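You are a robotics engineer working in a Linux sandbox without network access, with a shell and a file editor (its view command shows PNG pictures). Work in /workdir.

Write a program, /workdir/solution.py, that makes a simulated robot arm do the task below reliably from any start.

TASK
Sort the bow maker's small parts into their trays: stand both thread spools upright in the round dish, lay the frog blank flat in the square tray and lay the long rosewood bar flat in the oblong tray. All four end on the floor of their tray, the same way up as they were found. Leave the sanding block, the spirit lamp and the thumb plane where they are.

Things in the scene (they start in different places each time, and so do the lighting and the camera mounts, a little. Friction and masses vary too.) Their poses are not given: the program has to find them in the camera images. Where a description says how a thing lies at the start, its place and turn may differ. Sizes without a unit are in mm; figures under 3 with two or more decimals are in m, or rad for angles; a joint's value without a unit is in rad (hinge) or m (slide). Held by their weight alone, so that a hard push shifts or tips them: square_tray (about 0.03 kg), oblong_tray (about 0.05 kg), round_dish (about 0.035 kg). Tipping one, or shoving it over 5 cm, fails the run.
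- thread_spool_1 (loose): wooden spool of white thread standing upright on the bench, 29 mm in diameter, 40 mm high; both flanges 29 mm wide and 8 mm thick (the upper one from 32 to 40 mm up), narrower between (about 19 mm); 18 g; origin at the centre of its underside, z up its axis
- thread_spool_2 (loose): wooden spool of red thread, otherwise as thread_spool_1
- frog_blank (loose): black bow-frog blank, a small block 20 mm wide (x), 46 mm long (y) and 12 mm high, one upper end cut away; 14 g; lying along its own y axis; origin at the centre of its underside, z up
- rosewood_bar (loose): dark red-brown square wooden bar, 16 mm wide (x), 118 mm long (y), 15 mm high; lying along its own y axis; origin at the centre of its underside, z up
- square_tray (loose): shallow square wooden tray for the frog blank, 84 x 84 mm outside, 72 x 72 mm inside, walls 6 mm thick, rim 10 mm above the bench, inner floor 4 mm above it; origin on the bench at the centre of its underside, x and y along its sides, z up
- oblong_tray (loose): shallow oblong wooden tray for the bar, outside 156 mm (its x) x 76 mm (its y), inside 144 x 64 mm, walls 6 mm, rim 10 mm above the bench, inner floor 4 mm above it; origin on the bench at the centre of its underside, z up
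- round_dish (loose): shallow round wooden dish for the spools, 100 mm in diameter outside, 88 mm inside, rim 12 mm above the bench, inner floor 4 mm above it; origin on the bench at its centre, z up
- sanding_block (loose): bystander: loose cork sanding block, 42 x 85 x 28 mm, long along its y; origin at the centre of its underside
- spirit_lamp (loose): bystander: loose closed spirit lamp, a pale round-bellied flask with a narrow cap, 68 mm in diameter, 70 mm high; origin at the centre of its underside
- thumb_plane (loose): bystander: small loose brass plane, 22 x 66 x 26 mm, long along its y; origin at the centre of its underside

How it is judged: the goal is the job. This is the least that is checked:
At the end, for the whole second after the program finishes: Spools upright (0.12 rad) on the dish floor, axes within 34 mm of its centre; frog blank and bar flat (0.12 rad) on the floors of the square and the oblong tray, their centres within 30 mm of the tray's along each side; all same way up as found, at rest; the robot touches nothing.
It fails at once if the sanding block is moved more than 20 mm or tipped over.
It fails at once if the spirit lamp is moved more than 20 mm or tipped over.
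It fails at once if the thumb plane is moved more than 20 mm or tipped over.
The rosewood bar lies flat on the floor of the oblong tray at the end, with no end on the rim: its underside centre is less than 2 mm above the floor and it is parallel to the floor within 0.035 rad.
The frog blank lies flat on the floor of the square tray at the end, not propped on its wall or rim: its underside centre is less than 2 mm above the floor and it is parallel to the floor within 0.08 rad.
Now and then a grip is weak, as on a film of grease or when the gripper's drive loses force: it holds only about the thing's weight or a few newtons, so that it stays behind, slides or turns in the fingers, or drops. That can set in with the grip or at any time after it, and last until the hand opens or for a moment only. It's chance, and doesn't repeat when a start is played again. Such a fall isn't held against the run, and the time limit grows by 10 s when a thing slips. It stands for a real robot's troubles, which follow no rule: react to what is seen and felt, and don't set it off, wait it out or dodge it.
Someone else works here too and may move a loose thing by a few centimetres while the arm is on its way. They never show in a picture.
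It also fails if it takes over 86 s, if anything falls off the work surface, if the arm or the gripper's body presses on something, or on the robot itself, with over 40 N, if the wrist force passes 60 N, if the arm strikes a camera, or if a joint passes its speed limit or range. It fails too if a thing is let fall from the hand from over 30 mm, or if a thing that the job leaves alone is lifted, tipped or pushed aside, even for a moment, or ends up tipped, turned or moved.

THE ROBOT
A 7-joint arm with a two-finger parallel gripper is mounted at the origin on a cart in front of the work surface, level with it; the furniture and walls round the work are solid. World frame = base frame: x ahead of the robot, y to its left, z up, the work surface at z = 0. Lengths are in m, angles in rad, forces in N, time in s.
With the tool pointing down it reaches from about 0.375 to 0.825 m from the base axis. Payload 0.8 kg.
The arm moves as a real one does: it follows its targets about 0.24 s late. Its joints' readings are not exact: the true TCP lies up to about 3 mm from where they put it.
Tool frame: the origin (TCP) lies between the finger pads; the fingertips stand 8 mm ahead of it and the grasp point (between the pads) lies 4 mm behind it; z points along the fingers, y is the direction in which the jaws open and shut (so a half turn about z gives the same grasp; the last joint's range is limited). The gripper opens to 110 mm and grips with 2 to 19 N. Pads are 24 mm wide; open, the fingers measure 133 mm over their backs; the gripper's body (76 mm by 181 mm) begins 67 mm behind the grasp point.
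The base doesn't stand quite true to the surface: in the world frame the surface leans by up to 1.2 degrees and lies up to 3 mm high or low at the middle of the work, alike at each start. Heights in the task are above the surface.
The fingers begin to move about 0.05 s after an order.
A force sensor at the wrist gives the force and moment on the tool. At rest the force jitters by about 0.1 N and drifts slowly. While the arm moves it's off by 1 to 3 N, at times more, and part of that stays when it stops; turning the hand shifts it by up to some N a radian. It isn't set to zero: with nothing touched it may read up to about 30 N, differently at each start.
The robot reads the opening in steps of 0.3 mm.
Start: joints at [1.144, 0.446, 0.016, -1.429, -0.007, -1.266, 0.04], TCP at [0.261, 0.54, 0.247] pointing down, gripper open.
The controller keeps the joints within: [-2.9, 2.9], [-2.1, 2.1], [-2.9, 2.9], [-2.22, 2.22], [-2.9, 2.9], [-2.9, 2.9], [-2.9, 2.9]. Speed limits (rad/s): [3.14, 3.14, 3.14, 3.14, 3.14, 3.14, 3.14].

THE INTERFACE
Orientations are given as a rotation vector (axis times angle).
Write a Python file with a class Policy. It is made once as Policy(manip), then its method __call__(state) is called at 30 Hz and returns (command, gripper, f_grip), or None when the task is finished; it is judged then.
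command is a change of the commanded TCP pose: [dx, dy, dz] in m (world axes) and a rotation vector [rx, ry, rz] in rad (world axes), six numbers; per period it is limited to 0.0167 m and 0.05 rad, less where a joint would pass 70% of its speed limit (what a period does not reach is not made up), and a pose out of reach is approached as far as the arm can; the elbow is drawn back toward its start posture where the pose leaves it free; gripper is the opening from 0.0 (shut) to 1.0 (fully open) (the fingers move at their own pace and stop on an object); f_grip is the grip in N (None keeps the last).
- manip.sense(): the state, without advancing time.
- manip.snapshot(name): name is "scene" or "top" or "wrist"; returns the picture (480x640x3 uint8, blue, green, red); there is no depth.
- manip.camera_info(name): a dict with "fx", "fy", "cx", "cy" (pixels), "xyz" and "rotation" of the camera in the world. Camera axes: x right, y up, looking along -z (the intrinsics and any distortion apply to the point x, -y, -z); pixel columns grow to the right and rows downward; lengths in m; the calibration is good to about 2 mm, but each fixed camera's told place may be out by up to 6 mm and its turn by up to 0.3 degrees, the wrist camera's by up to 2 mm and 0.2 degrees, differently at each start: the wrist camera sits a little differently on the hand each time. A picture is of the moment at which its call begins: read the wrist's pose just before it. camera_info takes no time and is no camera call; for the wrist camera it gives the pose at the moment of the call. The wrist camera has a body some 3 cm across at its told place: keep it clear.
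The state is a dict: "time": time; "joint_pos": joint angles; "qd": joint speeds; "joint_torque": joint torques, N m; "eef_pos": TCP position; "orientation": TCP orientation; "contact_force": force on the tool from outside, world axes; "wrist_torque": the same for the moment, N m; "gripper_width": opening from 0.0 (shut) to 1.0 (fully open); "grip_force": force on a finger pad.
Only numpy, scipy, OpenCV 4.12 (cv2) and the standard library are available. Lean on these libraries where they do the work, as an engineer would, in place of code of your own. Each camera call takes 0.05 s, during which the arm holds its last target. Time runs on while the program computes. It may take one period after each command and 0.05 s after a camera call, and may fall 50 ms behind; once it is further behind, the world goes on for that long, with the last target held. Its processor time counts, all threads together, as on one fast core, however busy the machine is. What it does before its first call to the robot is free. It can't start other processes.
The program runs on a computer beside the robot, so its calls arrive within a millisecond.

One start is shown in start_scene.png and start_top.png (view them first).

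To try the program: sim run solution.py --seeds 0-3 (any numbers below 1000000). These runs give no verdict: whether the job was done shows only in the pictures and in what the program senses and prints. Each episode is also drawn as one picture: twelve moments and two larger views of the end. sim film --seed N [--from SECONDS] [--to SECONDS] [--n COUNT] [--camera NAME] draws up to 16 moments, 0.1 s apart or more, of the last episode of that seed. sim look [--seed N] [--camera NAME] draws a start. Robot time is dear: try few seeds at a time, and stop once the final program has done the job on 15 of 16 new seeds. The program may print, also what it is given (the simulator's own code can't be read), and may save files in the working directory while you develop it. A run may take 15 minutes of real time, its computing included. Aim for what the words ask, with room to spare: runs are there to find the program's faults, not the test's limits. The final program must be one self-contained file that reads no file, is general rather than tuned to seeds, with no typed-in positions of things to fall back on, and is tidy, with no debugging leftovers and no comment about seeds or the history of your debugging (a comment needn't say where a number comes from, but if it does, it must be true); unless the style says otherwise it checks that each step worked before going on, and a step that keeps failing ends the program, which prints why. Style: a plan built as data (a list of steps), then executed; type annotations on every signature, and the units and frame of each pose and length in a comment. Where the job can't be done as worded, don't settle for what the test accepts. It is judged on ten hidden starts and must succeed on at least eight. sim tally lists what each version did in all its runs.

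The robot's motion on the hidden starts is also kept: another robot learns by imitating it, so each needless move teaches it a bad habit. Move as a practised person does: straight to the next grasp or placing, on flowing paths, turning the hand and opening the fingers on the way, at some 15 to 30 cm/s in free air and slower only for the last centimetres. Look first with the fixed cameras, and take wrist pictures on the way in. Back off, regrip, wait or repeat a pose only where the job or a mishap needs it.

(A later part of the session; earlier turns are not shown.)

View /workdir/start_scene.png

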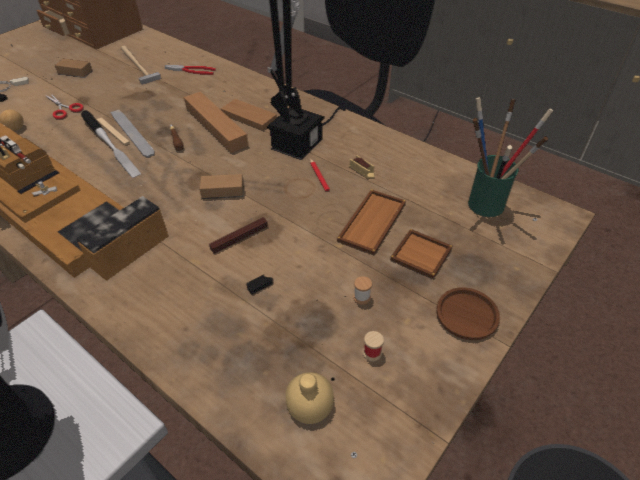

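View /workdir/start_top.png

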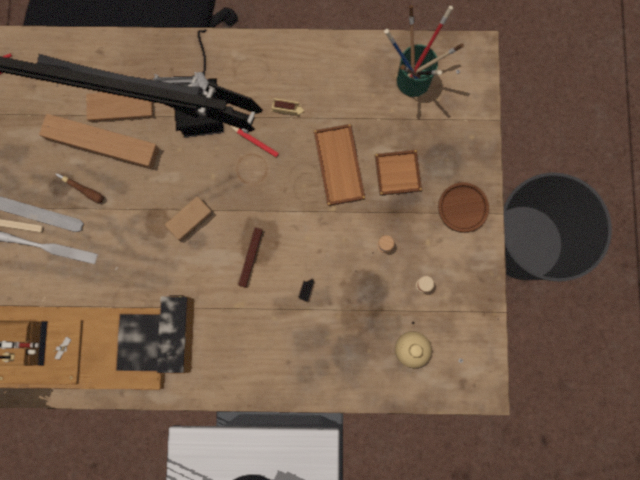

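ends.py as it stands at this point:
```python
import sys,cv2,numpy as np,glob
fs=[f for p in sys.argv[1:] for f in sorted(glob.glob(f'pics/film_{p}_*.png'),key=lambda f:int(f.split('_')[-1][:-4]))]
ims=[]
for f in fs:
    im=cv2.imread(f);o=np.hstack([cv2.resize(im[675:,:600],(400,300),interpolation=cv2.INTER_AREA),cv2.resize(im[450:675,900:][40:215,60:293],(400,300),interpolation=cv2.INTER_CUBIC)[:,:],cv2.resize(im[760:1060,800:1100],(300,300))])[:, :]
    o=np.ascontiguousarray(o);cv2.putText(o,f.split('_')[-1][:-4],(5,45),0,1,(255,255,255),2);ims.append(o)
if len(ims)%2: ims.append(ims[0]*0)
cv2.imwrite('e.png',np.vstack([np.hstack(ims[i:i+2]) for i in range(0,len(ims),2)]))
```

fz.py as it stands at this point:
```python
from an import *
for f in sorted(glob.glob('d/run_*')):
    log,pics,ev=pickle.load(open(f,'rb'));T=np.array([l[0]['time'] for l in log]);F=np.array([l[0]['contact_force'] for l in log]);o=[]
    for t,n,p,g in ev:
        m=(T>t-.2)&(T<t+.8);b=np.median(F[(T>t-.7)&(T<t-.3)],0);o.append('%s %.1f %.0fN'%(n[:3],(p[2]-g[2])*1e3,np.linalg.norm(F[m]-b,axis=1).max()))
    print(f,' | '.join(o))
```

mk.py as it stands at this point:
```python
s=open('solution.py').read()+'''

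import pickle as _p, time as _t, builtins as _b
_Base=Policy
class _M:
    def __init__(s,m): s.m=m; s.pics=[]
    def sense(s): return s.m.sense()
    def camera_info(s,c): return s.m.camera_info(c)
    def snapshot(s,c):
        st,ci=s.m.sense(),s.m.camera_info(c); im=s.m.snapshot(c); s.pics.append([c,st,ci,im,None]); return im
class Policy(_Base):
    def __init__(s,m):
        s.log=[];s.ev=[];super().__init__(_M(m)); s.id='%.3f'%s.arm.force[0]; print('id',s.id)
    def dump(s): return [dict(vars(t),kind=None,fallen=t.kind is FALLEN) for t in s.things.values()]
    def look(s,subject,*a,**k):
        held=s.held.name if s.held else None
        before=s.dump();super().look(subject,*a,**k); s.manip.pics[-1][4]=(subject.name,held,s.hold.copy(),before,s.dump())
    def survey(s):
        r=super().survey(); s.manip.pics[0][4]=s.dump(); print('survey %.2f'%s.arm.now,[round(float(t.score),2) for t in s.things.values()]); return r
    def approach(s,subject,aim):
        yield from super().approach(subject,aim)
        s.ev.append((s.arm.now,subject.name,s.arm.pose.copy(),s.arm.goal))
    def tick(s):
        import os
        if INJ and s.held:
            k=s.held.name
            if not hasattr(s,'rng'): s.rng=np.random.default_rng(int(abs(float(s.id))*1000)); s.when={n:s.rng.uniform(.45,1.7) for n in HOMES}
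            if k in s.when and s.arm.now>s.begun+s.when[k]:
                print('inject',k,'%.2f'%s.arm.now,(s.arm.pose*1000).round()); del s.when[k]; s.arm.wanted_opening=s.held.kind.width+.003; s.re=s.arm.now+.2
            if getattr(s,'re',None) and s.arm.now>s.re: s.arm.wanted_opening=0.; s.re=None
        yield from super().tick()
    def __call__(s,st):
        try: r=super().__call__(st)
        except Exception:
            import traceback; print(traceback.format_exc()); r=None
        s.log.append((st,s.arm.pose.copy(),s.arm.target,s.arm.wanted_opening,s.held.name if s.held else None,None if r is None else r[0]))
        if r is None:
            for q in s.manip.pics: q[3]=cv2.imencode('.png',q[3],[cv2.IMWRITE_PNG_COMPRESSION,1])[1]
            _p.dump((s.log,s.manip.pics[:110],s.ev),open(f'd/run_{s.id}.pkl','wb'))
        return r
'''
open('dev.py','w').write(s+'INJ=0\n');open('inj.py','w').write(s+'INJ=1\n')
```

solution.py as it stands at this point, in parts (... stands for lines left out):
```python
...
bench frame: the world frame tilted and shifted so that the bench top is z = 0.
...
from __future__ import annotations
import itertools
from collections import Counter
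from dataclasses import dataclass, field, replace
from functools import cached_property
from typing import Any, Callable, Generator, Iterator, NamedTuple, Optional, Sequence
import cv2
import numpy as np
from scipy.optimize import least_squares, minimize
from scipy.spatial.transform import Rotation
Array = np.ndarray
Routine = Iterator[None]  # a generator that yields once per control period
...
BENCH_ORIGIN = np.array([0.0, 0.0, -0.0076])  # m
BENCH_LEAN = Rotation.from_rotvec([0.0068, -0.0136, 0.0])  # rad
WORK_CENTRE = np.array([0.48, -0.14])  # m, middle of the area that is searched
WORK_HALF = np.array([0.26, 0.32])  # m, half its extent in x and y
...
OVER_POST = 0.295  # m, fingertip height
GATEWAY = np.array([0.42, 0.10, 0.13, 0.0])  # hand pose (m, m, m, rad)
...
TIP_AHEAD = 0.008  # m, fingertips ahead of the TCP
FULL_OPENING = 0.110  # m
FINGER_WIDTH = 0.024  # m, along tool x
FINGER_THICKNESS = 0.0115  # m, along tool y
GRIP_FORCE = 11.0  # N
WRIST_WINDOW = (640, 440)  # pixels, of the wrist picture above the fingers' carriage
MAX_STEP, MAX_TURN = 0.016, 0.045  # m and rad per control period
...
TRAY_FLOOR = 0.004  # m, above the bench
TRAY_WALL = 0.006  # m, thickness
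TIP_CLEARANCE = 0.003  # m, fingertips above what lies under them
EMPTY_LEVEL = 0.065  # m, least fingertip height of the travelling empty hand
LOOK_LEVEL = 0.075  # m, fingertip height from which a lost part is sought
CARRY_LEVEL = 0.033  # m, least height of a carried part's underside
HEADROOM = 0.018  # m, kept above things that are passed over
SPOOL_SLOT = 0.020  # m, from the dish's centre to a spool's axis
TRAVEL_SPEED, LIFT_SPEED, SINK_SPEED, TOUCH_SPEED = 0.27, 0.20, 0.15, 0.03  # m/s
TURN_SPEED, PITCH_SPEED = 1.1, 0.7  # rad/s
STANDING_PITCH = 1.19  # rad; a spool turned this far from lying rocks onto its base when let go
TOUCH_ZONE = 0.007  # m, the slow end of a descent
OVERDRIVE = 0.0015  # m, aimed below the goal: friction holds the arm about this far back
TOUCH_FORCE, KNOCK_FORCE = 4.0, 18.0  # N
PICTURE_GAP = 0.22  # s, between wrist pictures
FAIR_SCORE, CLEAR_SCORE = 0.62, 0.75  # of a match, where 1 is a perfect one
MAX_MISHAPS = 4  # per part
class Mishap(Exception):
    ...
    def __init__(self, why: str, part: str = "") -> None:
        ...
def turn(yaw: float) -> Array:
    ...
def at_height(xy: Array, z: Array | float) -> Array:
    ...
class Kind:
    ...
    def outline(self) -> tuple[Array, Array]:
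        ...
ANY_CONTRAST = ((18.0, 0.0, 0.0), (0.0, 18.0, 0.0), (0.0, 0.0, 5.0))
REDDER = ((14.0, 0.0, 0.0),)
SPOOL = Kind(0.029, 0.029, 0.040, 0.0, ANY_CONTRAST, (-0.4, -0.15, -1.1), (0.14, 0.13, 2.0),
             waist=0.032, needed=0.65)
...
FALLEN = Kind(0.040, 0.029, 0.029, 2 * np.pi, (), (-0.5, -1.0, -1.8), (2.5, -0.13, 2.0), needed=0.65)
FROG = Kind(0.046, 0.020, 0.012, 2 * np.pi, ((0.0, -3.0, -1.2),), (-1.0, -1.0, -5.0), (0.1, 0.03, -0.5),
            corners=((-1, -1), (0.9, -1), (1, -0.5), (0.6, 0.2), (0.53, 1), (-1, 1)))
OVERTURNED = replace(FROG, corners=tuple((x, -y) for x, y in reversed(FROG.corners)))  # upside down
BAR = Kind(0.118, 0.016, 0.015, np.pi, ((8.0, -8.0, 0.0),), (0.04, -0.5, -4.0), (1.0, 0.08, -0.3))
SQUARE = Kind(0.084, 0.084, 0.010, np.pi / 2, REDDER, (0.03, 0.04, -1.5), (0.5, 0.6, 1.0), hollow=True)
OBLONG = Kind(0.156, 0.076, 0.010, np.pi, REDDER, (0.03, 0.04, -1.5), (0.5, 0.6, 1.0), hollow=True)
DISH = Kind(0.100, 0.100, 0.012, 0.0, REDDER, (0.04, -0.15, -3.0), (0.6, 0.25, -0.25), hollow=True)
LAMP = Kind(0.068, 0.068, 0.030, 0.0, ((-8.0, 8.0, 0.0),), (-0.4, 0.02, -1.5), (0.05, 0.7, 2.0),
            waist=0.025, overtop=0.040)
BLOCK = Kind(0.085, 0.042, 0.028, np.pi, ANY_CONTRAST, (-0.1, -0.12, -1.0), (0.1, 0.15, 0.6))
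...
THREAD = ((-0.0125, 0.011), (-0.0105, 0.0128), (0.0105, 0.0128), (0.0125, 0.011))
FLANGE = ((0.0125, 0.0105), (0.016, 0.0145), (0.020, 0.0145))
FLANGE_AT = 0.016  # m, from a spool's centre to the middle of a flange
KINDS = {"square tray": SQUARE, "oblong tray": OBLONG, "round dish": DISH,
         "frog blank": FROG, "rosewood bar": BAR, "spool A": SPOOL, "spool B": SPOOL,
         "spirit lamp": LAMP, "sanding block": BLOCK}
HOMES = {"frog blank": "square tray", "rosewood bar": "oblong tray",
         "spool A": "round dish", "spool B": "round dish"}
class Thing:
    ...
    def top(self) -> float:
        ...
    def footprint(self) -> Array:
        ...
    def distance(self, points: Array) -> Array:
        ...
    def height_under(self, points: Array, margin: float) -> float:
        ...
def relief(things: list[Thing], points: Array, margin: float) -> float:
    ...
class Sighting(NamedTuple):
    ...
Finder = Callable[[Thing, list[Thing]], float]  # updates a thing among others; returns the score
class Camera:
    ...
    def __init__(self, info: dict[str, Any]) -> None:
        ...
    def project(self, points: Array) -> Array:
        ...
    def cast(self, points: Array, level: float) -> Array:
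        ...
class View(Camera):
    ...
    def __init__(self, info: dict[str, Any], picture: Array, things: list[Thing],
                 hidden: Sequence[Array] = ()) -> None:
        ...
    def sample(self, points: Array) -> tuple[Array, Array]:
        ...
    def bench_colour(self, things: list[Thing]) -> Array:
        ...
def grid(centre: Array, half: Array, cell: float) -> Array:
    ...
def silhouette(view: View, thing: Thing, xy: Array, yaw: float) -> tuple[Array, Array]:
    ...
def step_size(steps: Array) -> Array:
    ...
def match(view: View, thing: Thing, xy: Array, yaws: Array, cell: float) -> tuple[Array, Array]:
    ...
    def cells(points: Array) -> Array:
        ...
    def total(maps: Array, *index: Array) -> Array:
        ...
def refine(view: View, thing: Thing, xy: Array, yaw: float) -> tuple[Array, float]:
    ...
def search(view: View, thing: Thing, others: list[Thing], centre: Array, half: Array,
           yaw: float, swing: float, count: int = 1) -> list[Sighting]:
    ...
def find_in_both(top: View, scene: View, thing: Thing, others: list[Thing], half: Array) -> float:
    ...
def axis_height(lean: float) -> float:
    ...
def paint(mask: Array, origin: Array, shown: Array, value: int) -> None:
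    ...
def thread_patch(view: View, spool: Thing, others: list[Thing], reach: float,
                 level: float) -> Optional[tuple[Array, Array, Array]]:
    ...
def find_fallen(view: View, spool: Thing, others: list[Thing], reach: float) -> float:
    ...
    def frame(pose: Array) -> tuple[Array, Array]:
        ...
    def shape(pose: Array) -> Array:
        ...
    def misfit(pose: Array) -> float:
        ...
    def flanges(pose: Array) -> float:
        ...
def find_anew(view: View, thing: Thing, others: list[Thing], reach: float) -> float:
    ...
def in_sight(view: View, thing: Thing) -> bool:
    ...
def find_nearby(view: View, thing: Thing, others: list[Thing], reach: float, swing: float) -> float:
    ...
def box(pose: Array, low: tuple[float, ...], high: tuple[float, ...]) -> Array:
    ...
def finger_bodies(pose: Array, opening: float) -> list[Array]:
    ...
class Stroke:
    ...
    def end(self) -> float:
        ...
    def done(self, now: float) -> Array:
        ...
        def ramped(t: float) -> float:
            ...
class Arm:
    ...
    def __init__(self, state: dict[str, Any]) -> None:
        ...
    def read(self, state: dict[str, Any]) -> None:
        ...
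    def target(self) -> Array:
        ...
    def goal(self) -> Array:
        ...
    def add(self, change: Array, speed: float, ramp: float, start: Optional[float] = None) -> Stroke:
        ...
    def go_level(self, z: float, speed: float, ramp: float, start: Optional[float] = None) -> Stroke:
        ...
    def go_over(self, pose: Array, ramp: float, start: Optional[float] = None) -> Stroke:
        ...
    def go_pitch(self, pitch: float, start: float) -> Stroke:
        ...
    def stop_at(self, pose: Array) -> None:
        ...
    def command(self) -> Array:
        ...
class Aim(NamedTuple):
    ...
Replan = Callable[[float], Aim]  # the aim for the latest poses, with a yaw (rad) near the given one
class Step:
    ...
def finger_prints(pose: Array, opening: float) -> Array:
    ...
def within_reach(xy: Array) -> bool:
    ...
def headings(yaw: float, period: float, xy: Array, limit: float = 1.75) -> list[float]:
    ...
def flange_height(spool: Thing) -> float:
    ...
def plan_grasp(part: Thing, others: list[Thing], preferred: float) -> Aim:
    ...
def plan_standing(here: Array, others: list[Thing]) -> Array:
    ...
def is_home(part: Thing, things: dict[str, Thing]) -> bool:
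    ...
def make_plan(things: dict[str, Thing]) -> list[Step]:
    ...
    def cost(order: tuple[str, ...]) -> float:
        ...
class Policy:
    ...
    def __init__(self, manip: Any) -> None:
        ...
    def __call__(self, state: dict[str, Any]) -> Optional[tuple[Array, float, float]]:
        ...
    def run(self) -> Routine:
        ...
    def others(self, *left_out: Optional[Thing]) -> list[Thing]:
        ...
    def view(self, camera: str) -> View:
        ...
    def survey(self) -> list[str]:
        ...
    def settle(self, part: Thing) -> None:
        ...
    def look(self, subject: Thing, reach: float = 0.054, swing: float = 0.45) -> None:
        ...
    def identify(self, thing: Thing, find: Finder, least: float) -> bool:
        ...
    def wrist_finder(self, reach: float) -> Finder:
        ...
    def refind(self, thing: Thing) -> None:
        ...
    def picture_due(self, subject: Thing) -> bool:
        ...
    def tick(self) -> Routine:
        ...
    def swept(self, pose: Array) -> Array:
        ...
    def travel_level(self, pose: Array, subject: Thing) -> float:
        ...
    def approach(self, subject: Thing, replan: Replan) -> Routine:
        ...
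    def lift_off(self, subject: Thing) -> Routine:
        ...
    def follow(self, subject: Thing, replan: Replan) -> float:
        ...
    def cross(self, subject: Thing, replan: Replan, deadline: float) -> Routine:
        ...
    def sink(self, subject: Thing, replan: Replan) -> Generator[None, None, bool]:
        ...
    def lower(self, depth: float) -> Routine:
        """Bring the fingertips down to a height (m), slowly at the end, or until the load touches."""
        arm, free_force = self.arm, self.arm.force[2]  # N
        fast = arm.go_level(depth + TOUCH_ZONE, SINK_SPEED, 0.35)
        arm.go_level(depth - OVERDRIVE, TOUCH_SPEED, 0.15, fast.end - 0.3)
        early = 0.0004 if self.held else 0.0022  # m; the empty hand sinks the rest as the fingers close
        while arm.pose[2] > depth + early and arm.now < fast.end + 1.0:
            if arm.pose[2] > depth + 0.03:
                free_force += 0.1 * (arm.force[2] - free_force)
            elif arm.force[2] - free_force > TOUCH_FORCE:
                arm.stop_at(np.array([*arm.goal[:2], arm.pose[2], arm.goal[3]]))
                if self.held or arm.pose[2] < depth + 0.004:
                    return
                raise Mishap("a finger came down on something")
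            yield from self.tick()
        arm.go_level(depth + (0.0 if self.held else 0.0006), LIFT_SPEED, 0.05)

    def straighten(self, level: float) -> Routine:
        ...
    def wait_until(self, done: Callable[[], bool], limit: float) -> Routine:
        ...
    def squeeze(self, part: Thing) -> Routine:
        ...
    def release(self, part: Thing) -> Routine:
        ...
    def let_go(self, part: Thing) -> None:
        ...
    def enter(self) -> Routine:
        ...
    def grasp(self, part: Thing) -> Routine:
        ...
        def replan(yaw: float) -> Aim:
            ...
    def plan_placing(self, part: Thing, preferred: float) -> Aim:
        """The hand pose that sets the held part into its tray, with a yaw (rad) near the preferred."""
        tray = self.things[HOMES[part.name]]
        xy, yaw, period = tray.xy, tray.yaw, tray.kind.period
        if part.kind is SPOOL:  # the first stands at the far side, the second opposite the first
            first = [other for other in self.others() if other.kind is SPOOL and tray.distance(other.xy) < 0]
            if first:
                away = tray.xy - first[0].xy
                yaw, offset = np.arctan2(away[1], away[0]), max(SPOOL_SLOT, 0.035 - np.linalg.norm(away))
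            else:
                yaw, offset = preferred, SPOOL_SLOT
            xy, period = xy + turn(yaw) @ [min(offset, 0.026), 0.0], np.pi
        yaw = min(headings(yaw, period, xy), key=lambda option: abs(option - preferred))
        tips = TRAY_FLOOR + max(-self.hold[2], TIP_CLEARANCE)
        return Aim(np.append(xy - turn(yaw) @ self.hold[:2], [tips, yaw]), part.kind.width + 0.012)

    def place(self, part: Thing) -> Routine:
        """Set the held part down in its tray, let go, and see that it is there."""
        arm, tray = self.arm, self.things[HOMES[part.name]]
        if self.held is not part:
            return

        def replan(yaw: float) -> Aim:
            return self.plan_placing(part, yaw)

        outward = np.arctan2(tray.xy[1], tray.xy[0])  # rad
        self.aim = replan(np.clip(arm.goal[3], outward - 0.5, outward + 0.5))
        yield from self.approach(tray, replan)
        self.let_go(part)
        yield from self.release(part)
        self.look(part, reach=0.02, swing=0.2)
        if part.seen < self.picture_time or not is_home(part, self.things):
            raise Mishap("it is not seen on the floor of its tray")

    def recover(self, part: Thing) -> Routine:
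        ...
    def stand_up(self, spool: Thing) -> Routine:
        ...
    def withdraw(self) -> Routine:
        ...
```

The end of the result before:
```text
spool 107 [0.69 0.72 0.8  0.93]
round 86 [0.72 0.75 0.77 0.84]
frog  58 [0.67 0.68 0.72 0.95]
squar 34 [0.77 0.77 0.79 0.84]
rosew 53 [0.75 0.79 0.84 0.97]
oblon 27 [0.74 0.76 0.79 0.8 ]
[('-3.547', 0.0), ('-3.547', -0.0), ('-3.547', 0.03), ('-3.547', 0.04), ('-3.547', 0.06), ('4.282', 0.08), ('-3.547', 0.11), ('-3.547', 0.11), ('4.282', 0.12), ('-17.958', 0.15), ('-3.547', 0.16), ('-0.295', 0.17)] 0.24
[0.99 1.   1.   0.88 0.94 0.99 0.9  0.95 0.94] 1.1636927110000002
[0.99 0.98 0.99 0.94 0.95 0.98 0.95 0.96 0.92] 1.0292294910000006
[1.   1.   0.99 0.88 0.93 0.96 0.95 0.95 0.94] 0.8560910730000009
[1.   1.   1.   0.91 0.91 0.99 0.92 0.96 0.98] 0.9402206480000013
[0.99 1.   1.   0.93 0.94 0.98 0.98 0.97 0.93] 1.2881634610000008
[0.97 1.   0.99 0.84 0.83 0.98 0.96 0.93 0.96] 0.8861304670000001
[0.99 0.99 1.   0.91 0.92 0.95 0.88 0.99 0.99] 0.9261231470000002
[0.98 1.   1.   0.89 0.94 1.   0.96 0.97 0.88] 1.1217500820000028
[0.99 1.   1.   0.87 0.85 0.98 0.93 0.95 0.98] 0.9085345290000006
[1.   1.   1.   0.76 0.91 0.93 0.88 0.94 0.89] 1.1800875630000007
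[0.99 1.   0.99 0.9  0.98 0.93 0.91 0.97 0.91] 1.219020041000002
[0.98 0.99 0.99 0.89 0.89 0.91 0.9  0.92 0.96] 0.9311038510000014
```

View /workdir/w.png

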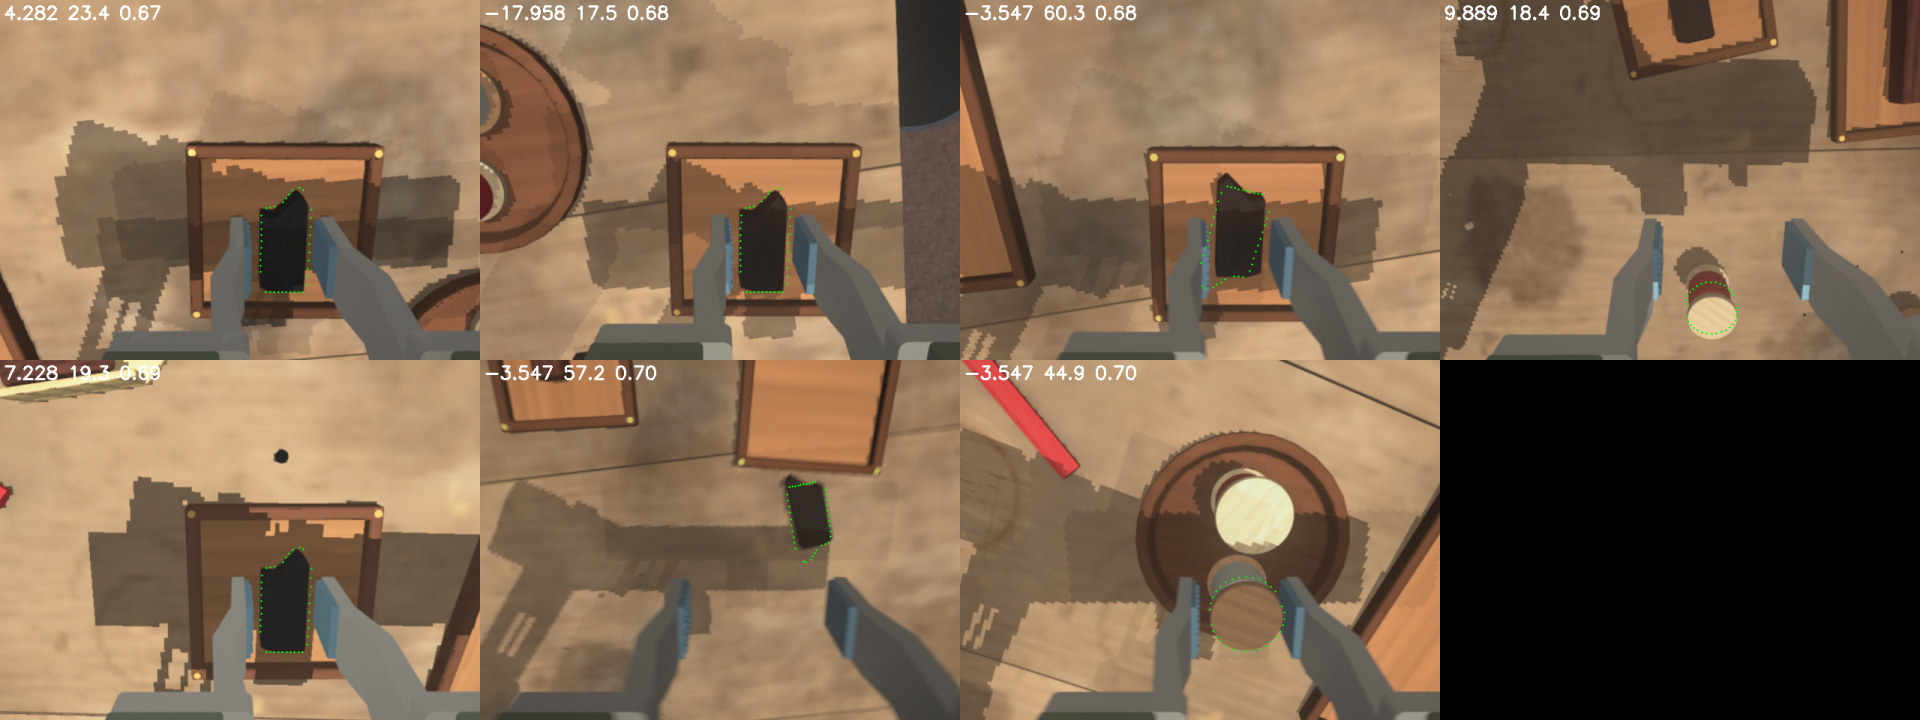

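```bash
cd /workdir; python3 - <<'E'
s=open('solution.py').read()
def rep(a,b):
    global s
    assert s.count(a)==1,(s.count(a),a)
    s=s.replace(a,b)
rep("""            elif arm.force[2] - free_force > TOUCH_FORCE:""","""            elif arm.force[2] - free_force > TOUCH_FORCE * (1 if arm.pose[2] < depth + TOUCH_ZONE else 2):""")
rep("""                if self.held or arm.pose[2] < depth + 0.004:
                    return
                raise Mishap("a finger came down on something")""","""                if arm.pose[2] < depth + (0.02 if self.held else 0.004):  # a load may have slid down
                    return
                raise Mishap("it came down on something")""")
rep("""        self.let_go(part)
        yield from self.release(part)
""","""        self.let_go(part)
        part.seen = self.begun  # its place is known from the hand's
        yield from self.release(part)
""")
rep("first = [other for other in self.others() if other.kind is SPOOL and tray.distance(other.xy) < 0]","first = [other for other in self.others()\n                     if other.kind in (SPOOL, FALLEN) and tray.distance(other.xy) < 0]")
open('solution.py','w').write(s)
m=open('mk.py').read()
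m=m.replace("    def tick(s):","""    def sink(s,subject,replan):
        r=yield from super().sink(subject,replan)
        if not r: print('%.1f abort sink'%s.arm.now,subject.name)
        return r
    def tick(s):""")
open('mk.py','w').write(m)
E
rm d/run_*; python3 mk.py; sim run dev.py --seeds 16-23 | sed 's/np.float64//g' | tee out.txt | grep -v drawn; python3 ends.py $(grep -o "film_[0-9]*" out.txt | head -1 | cut -c6-);  OMP_NUM_THREADS=1 python3 rp.py | grep jump; python3 fz.py
```

View /workdir/e.png

```text
seed 16: ran (26.04 s, 1.31 s of it while the program computed)
  peaks (forces smoothed over 0.04 s; joint_speed as a share of its limit): {'wrist_N': 4.32, 'joint_speed': 0.27}; upsets: ['thread_spool_1 was moved 20 mm at 5.4 s']
  printed:
    id 8.757
    survey 0.85 [0.99, 1.0, 1.0, 0.9, 0.92, 0.97, 0.91, 0.93, 0.91]
    24.2 s: all four parts are in their trays.
seed 17: ran (27.31 s, 1.48 s of it while the program computed)
  peaks (forces smoothed over 0.04 s; joint_speed as a share of its limit): {'wrist_N': 5.65, 'joint_speed': 0.4}
  printed:
    id 20.103
    survey 1.00 [0.97, 0.99, 1.0, 0.84, 0.95, 0.96, 0.92, 0.96, 0.91]
    25.4 s: all four parts are in their trays.
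seed 18: ran (25.88 s, 1.47 s of it while the program computed)
  peaks (forces smoothed over 0.04 s; joint_speed as a share of its limit): {'wrist_N': 4.94, 'joint_speed': 0.37}; upsets: ['thread_spool_1 was moved 35 mm at 3.5 s']
  printed:
    id -8.543
    survey 0.88 [1.0, 0.99, 0.98, 0.85, 0.9, 0.98, 0.98, 0.95, 0.92]
    14.1 abort sink spool B
    19.6 abort sink spool A
    23.9 s: all four parts are in their trays.
seed 19: ran (25.87 s, 1.38 s of it while the program computed)
  peaks (forces smoothed over 0.04 s; joint_speed as a share of its limit): {'wrist_N': 6.51, 'joint_speed': 0.26}
  printed:
    id -6.459
    survey 0.88 [0.99, 0.99, 1.0, 0.81, 0.9, 0.98, 0.92, 0.93, 0.97]
    16.9 abort sink round dish
    19.8 abort sink spool A
    24.0 s: all four parts are in their trays.
seed 20: ran (24.88 s, 1.57 s of it while the program computed)
  peaks (forces smoothed over 0.04 s; joint_speed as a share of its limit): {'wrist_N': 7.0, 'joint_speed': 0.26}; upsets: ['thread_spool_1 was moved 26 mm at 3.2 s']
  printed:
    id 17.063
    survey 1.12 [1.0, 0.99, 1.0, 0.66, 0.94, 0.95, 0.95, 0.92, 0.95]
    23.0 s: all four parts are in their trays.
seed 21: ran (25.51 s, 1.23 s of it while the program computed)
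  peaks (forces smoothed over 0.04 s; joint_speed as a share of its limit): {'wrist_N': 5.32, 'joint_speed': 0.27}
  printed:
    id -9.799
    survey 0.78 [0.99, 1.0, 1.0, 0.88, 0.96, 0.94, 0.93, 0.96, 0.96]
    3.5 abort sink spool B
    23.7 s: all four parts are in their trays.
seed 22: ran (25.66 s, 1.39 s of it while the program computed)
  peaks (forces smoothed over 0.04 s; joint_speed as a share of its limit): {'wrist_N': 3.04, 'joint_speed': 0.35}
  printed:
    id -6.629
    survey 0.96 [0.97, 0.99, 0.97, 0.84, 0.8, 0.98, 0.95, 0.92, 0.96]
    23.8 s: all four parts are in their trays.
seed 23: stopped at 86.00 s: out of time (86.0 s, 0.63 s of it while the program computed)
  peaks (forces smoothed over 0.04 s; joint_speed as a share of its limit): {'wrist_N': 48.73, 'joint_speed': 0.33}; upsets: ['thread_spool_1 was moved 27 mm at 3.3 s']
  printed:
    id -20.856
    survey 0.73 [1.0, 1.0, 1.0, 0.83, 0.91, 1.0, 0.96, 0.95, 0.92]
    8.8 s, grasp frog blank: the hand knocked against something
    identify frog blank [0.99 0.8 ] [(array([ 0.456, -0.173]), (0.3), 0.0), (array([ 0.448, -0.175]), (-2.83), 0.0)]
    21.2 s, grasp spool A: the spool A is not where it was
    identify spool A [0.54 0.95] [(array([ 0.452, -0.25 ]), (0.0), 0.0), (array([ 0.444, -0.248]), (1.06), 0.0)]
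8 run
-6.459 3.63 frog blank jump 5.8 score 0.92
-6.459 5.95 square tray jump 6.0 score 0.81
-6.459 10.85 square tray jump 6.1 score 0.76
-6.459 11.35 oblong tray jump 5.8 score 0.82
-6.459 16.35 round dish jump 7.3 score 0.85
-6.459 19.77 spool A jump 9.5 score 0.95
-6.459 22.28 round dish jump 5.4 score 0.83
-8.543 8.51 spool A jump 25.2 score 0.90
-8.543 14.07 spool B jump 8.5 score 0.89
-8.543 19.27 spool A jump 7.5 score 0.71
-8.543 19.52 spool A jump 8.9 score 0.79
-9.799 3.43 spool B jump 11.3 score 0.84
17.063 3.66 spool B jump 31.3 score 0.79
8.757 9.22 spool A jump 18.7 score 0.95
d/run_-6.459.pkl fro 1.6 7N | squ 0.2 5N | ros 1.4 2N | obl 0.2 2N | spo 1.5 2N | rou 0.3 1N | spo 1.4 2N | rou 0.2 2N
d/run_-6.629.pkl spo 1.4 3N | rou 0.3 5N | ros 1.3 3N | obl 0.3 1N | spo 1.5 2N | rou 0.2 2N | fro 1.4 2N | squ 0.3 1N
d/run_-8.543.pkl ros 1.1 7N | obl 0.4 1N | fro 1.3 1N | squ 0.2 3N | spo 1.3 2N | rou 0.4 1N | spo 1.3 2N | rou 0.4 1N
d/run_-9.799.pkl spo 1.0 2N | rou 0.1 3N | fro 1.4 6N | squ 0.4 1N | ros 1.3 2N | obl 0.3 3N | spo 1.2 2N | rou 0.2 2N
d/run_17.063.pkl spo 1.6 1N | rou 0.0 9N | spo 1.6 1N | rou 0.4 1N | ros 1.4 2N | obl 0.2 2N | fro 1.4 2N | squ 0.2 2N
d/run_20.103.pkl fro 1.3 1N | squ -0.1 9N | spo 1.4 2N | rou 0.3 1N | spo 1.5 2N | rou 0.4 1N | ros 1.3 2N | obl 0.4 2N
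d/run_8.757.pkl spo 1.6 2N | rou 0.1 3N | spo 1.4 5N | rou 0.3 1N | fro 1.4 1N | squ 0.3 2N | ros 1.0 2N | obl 0.4 2N
```

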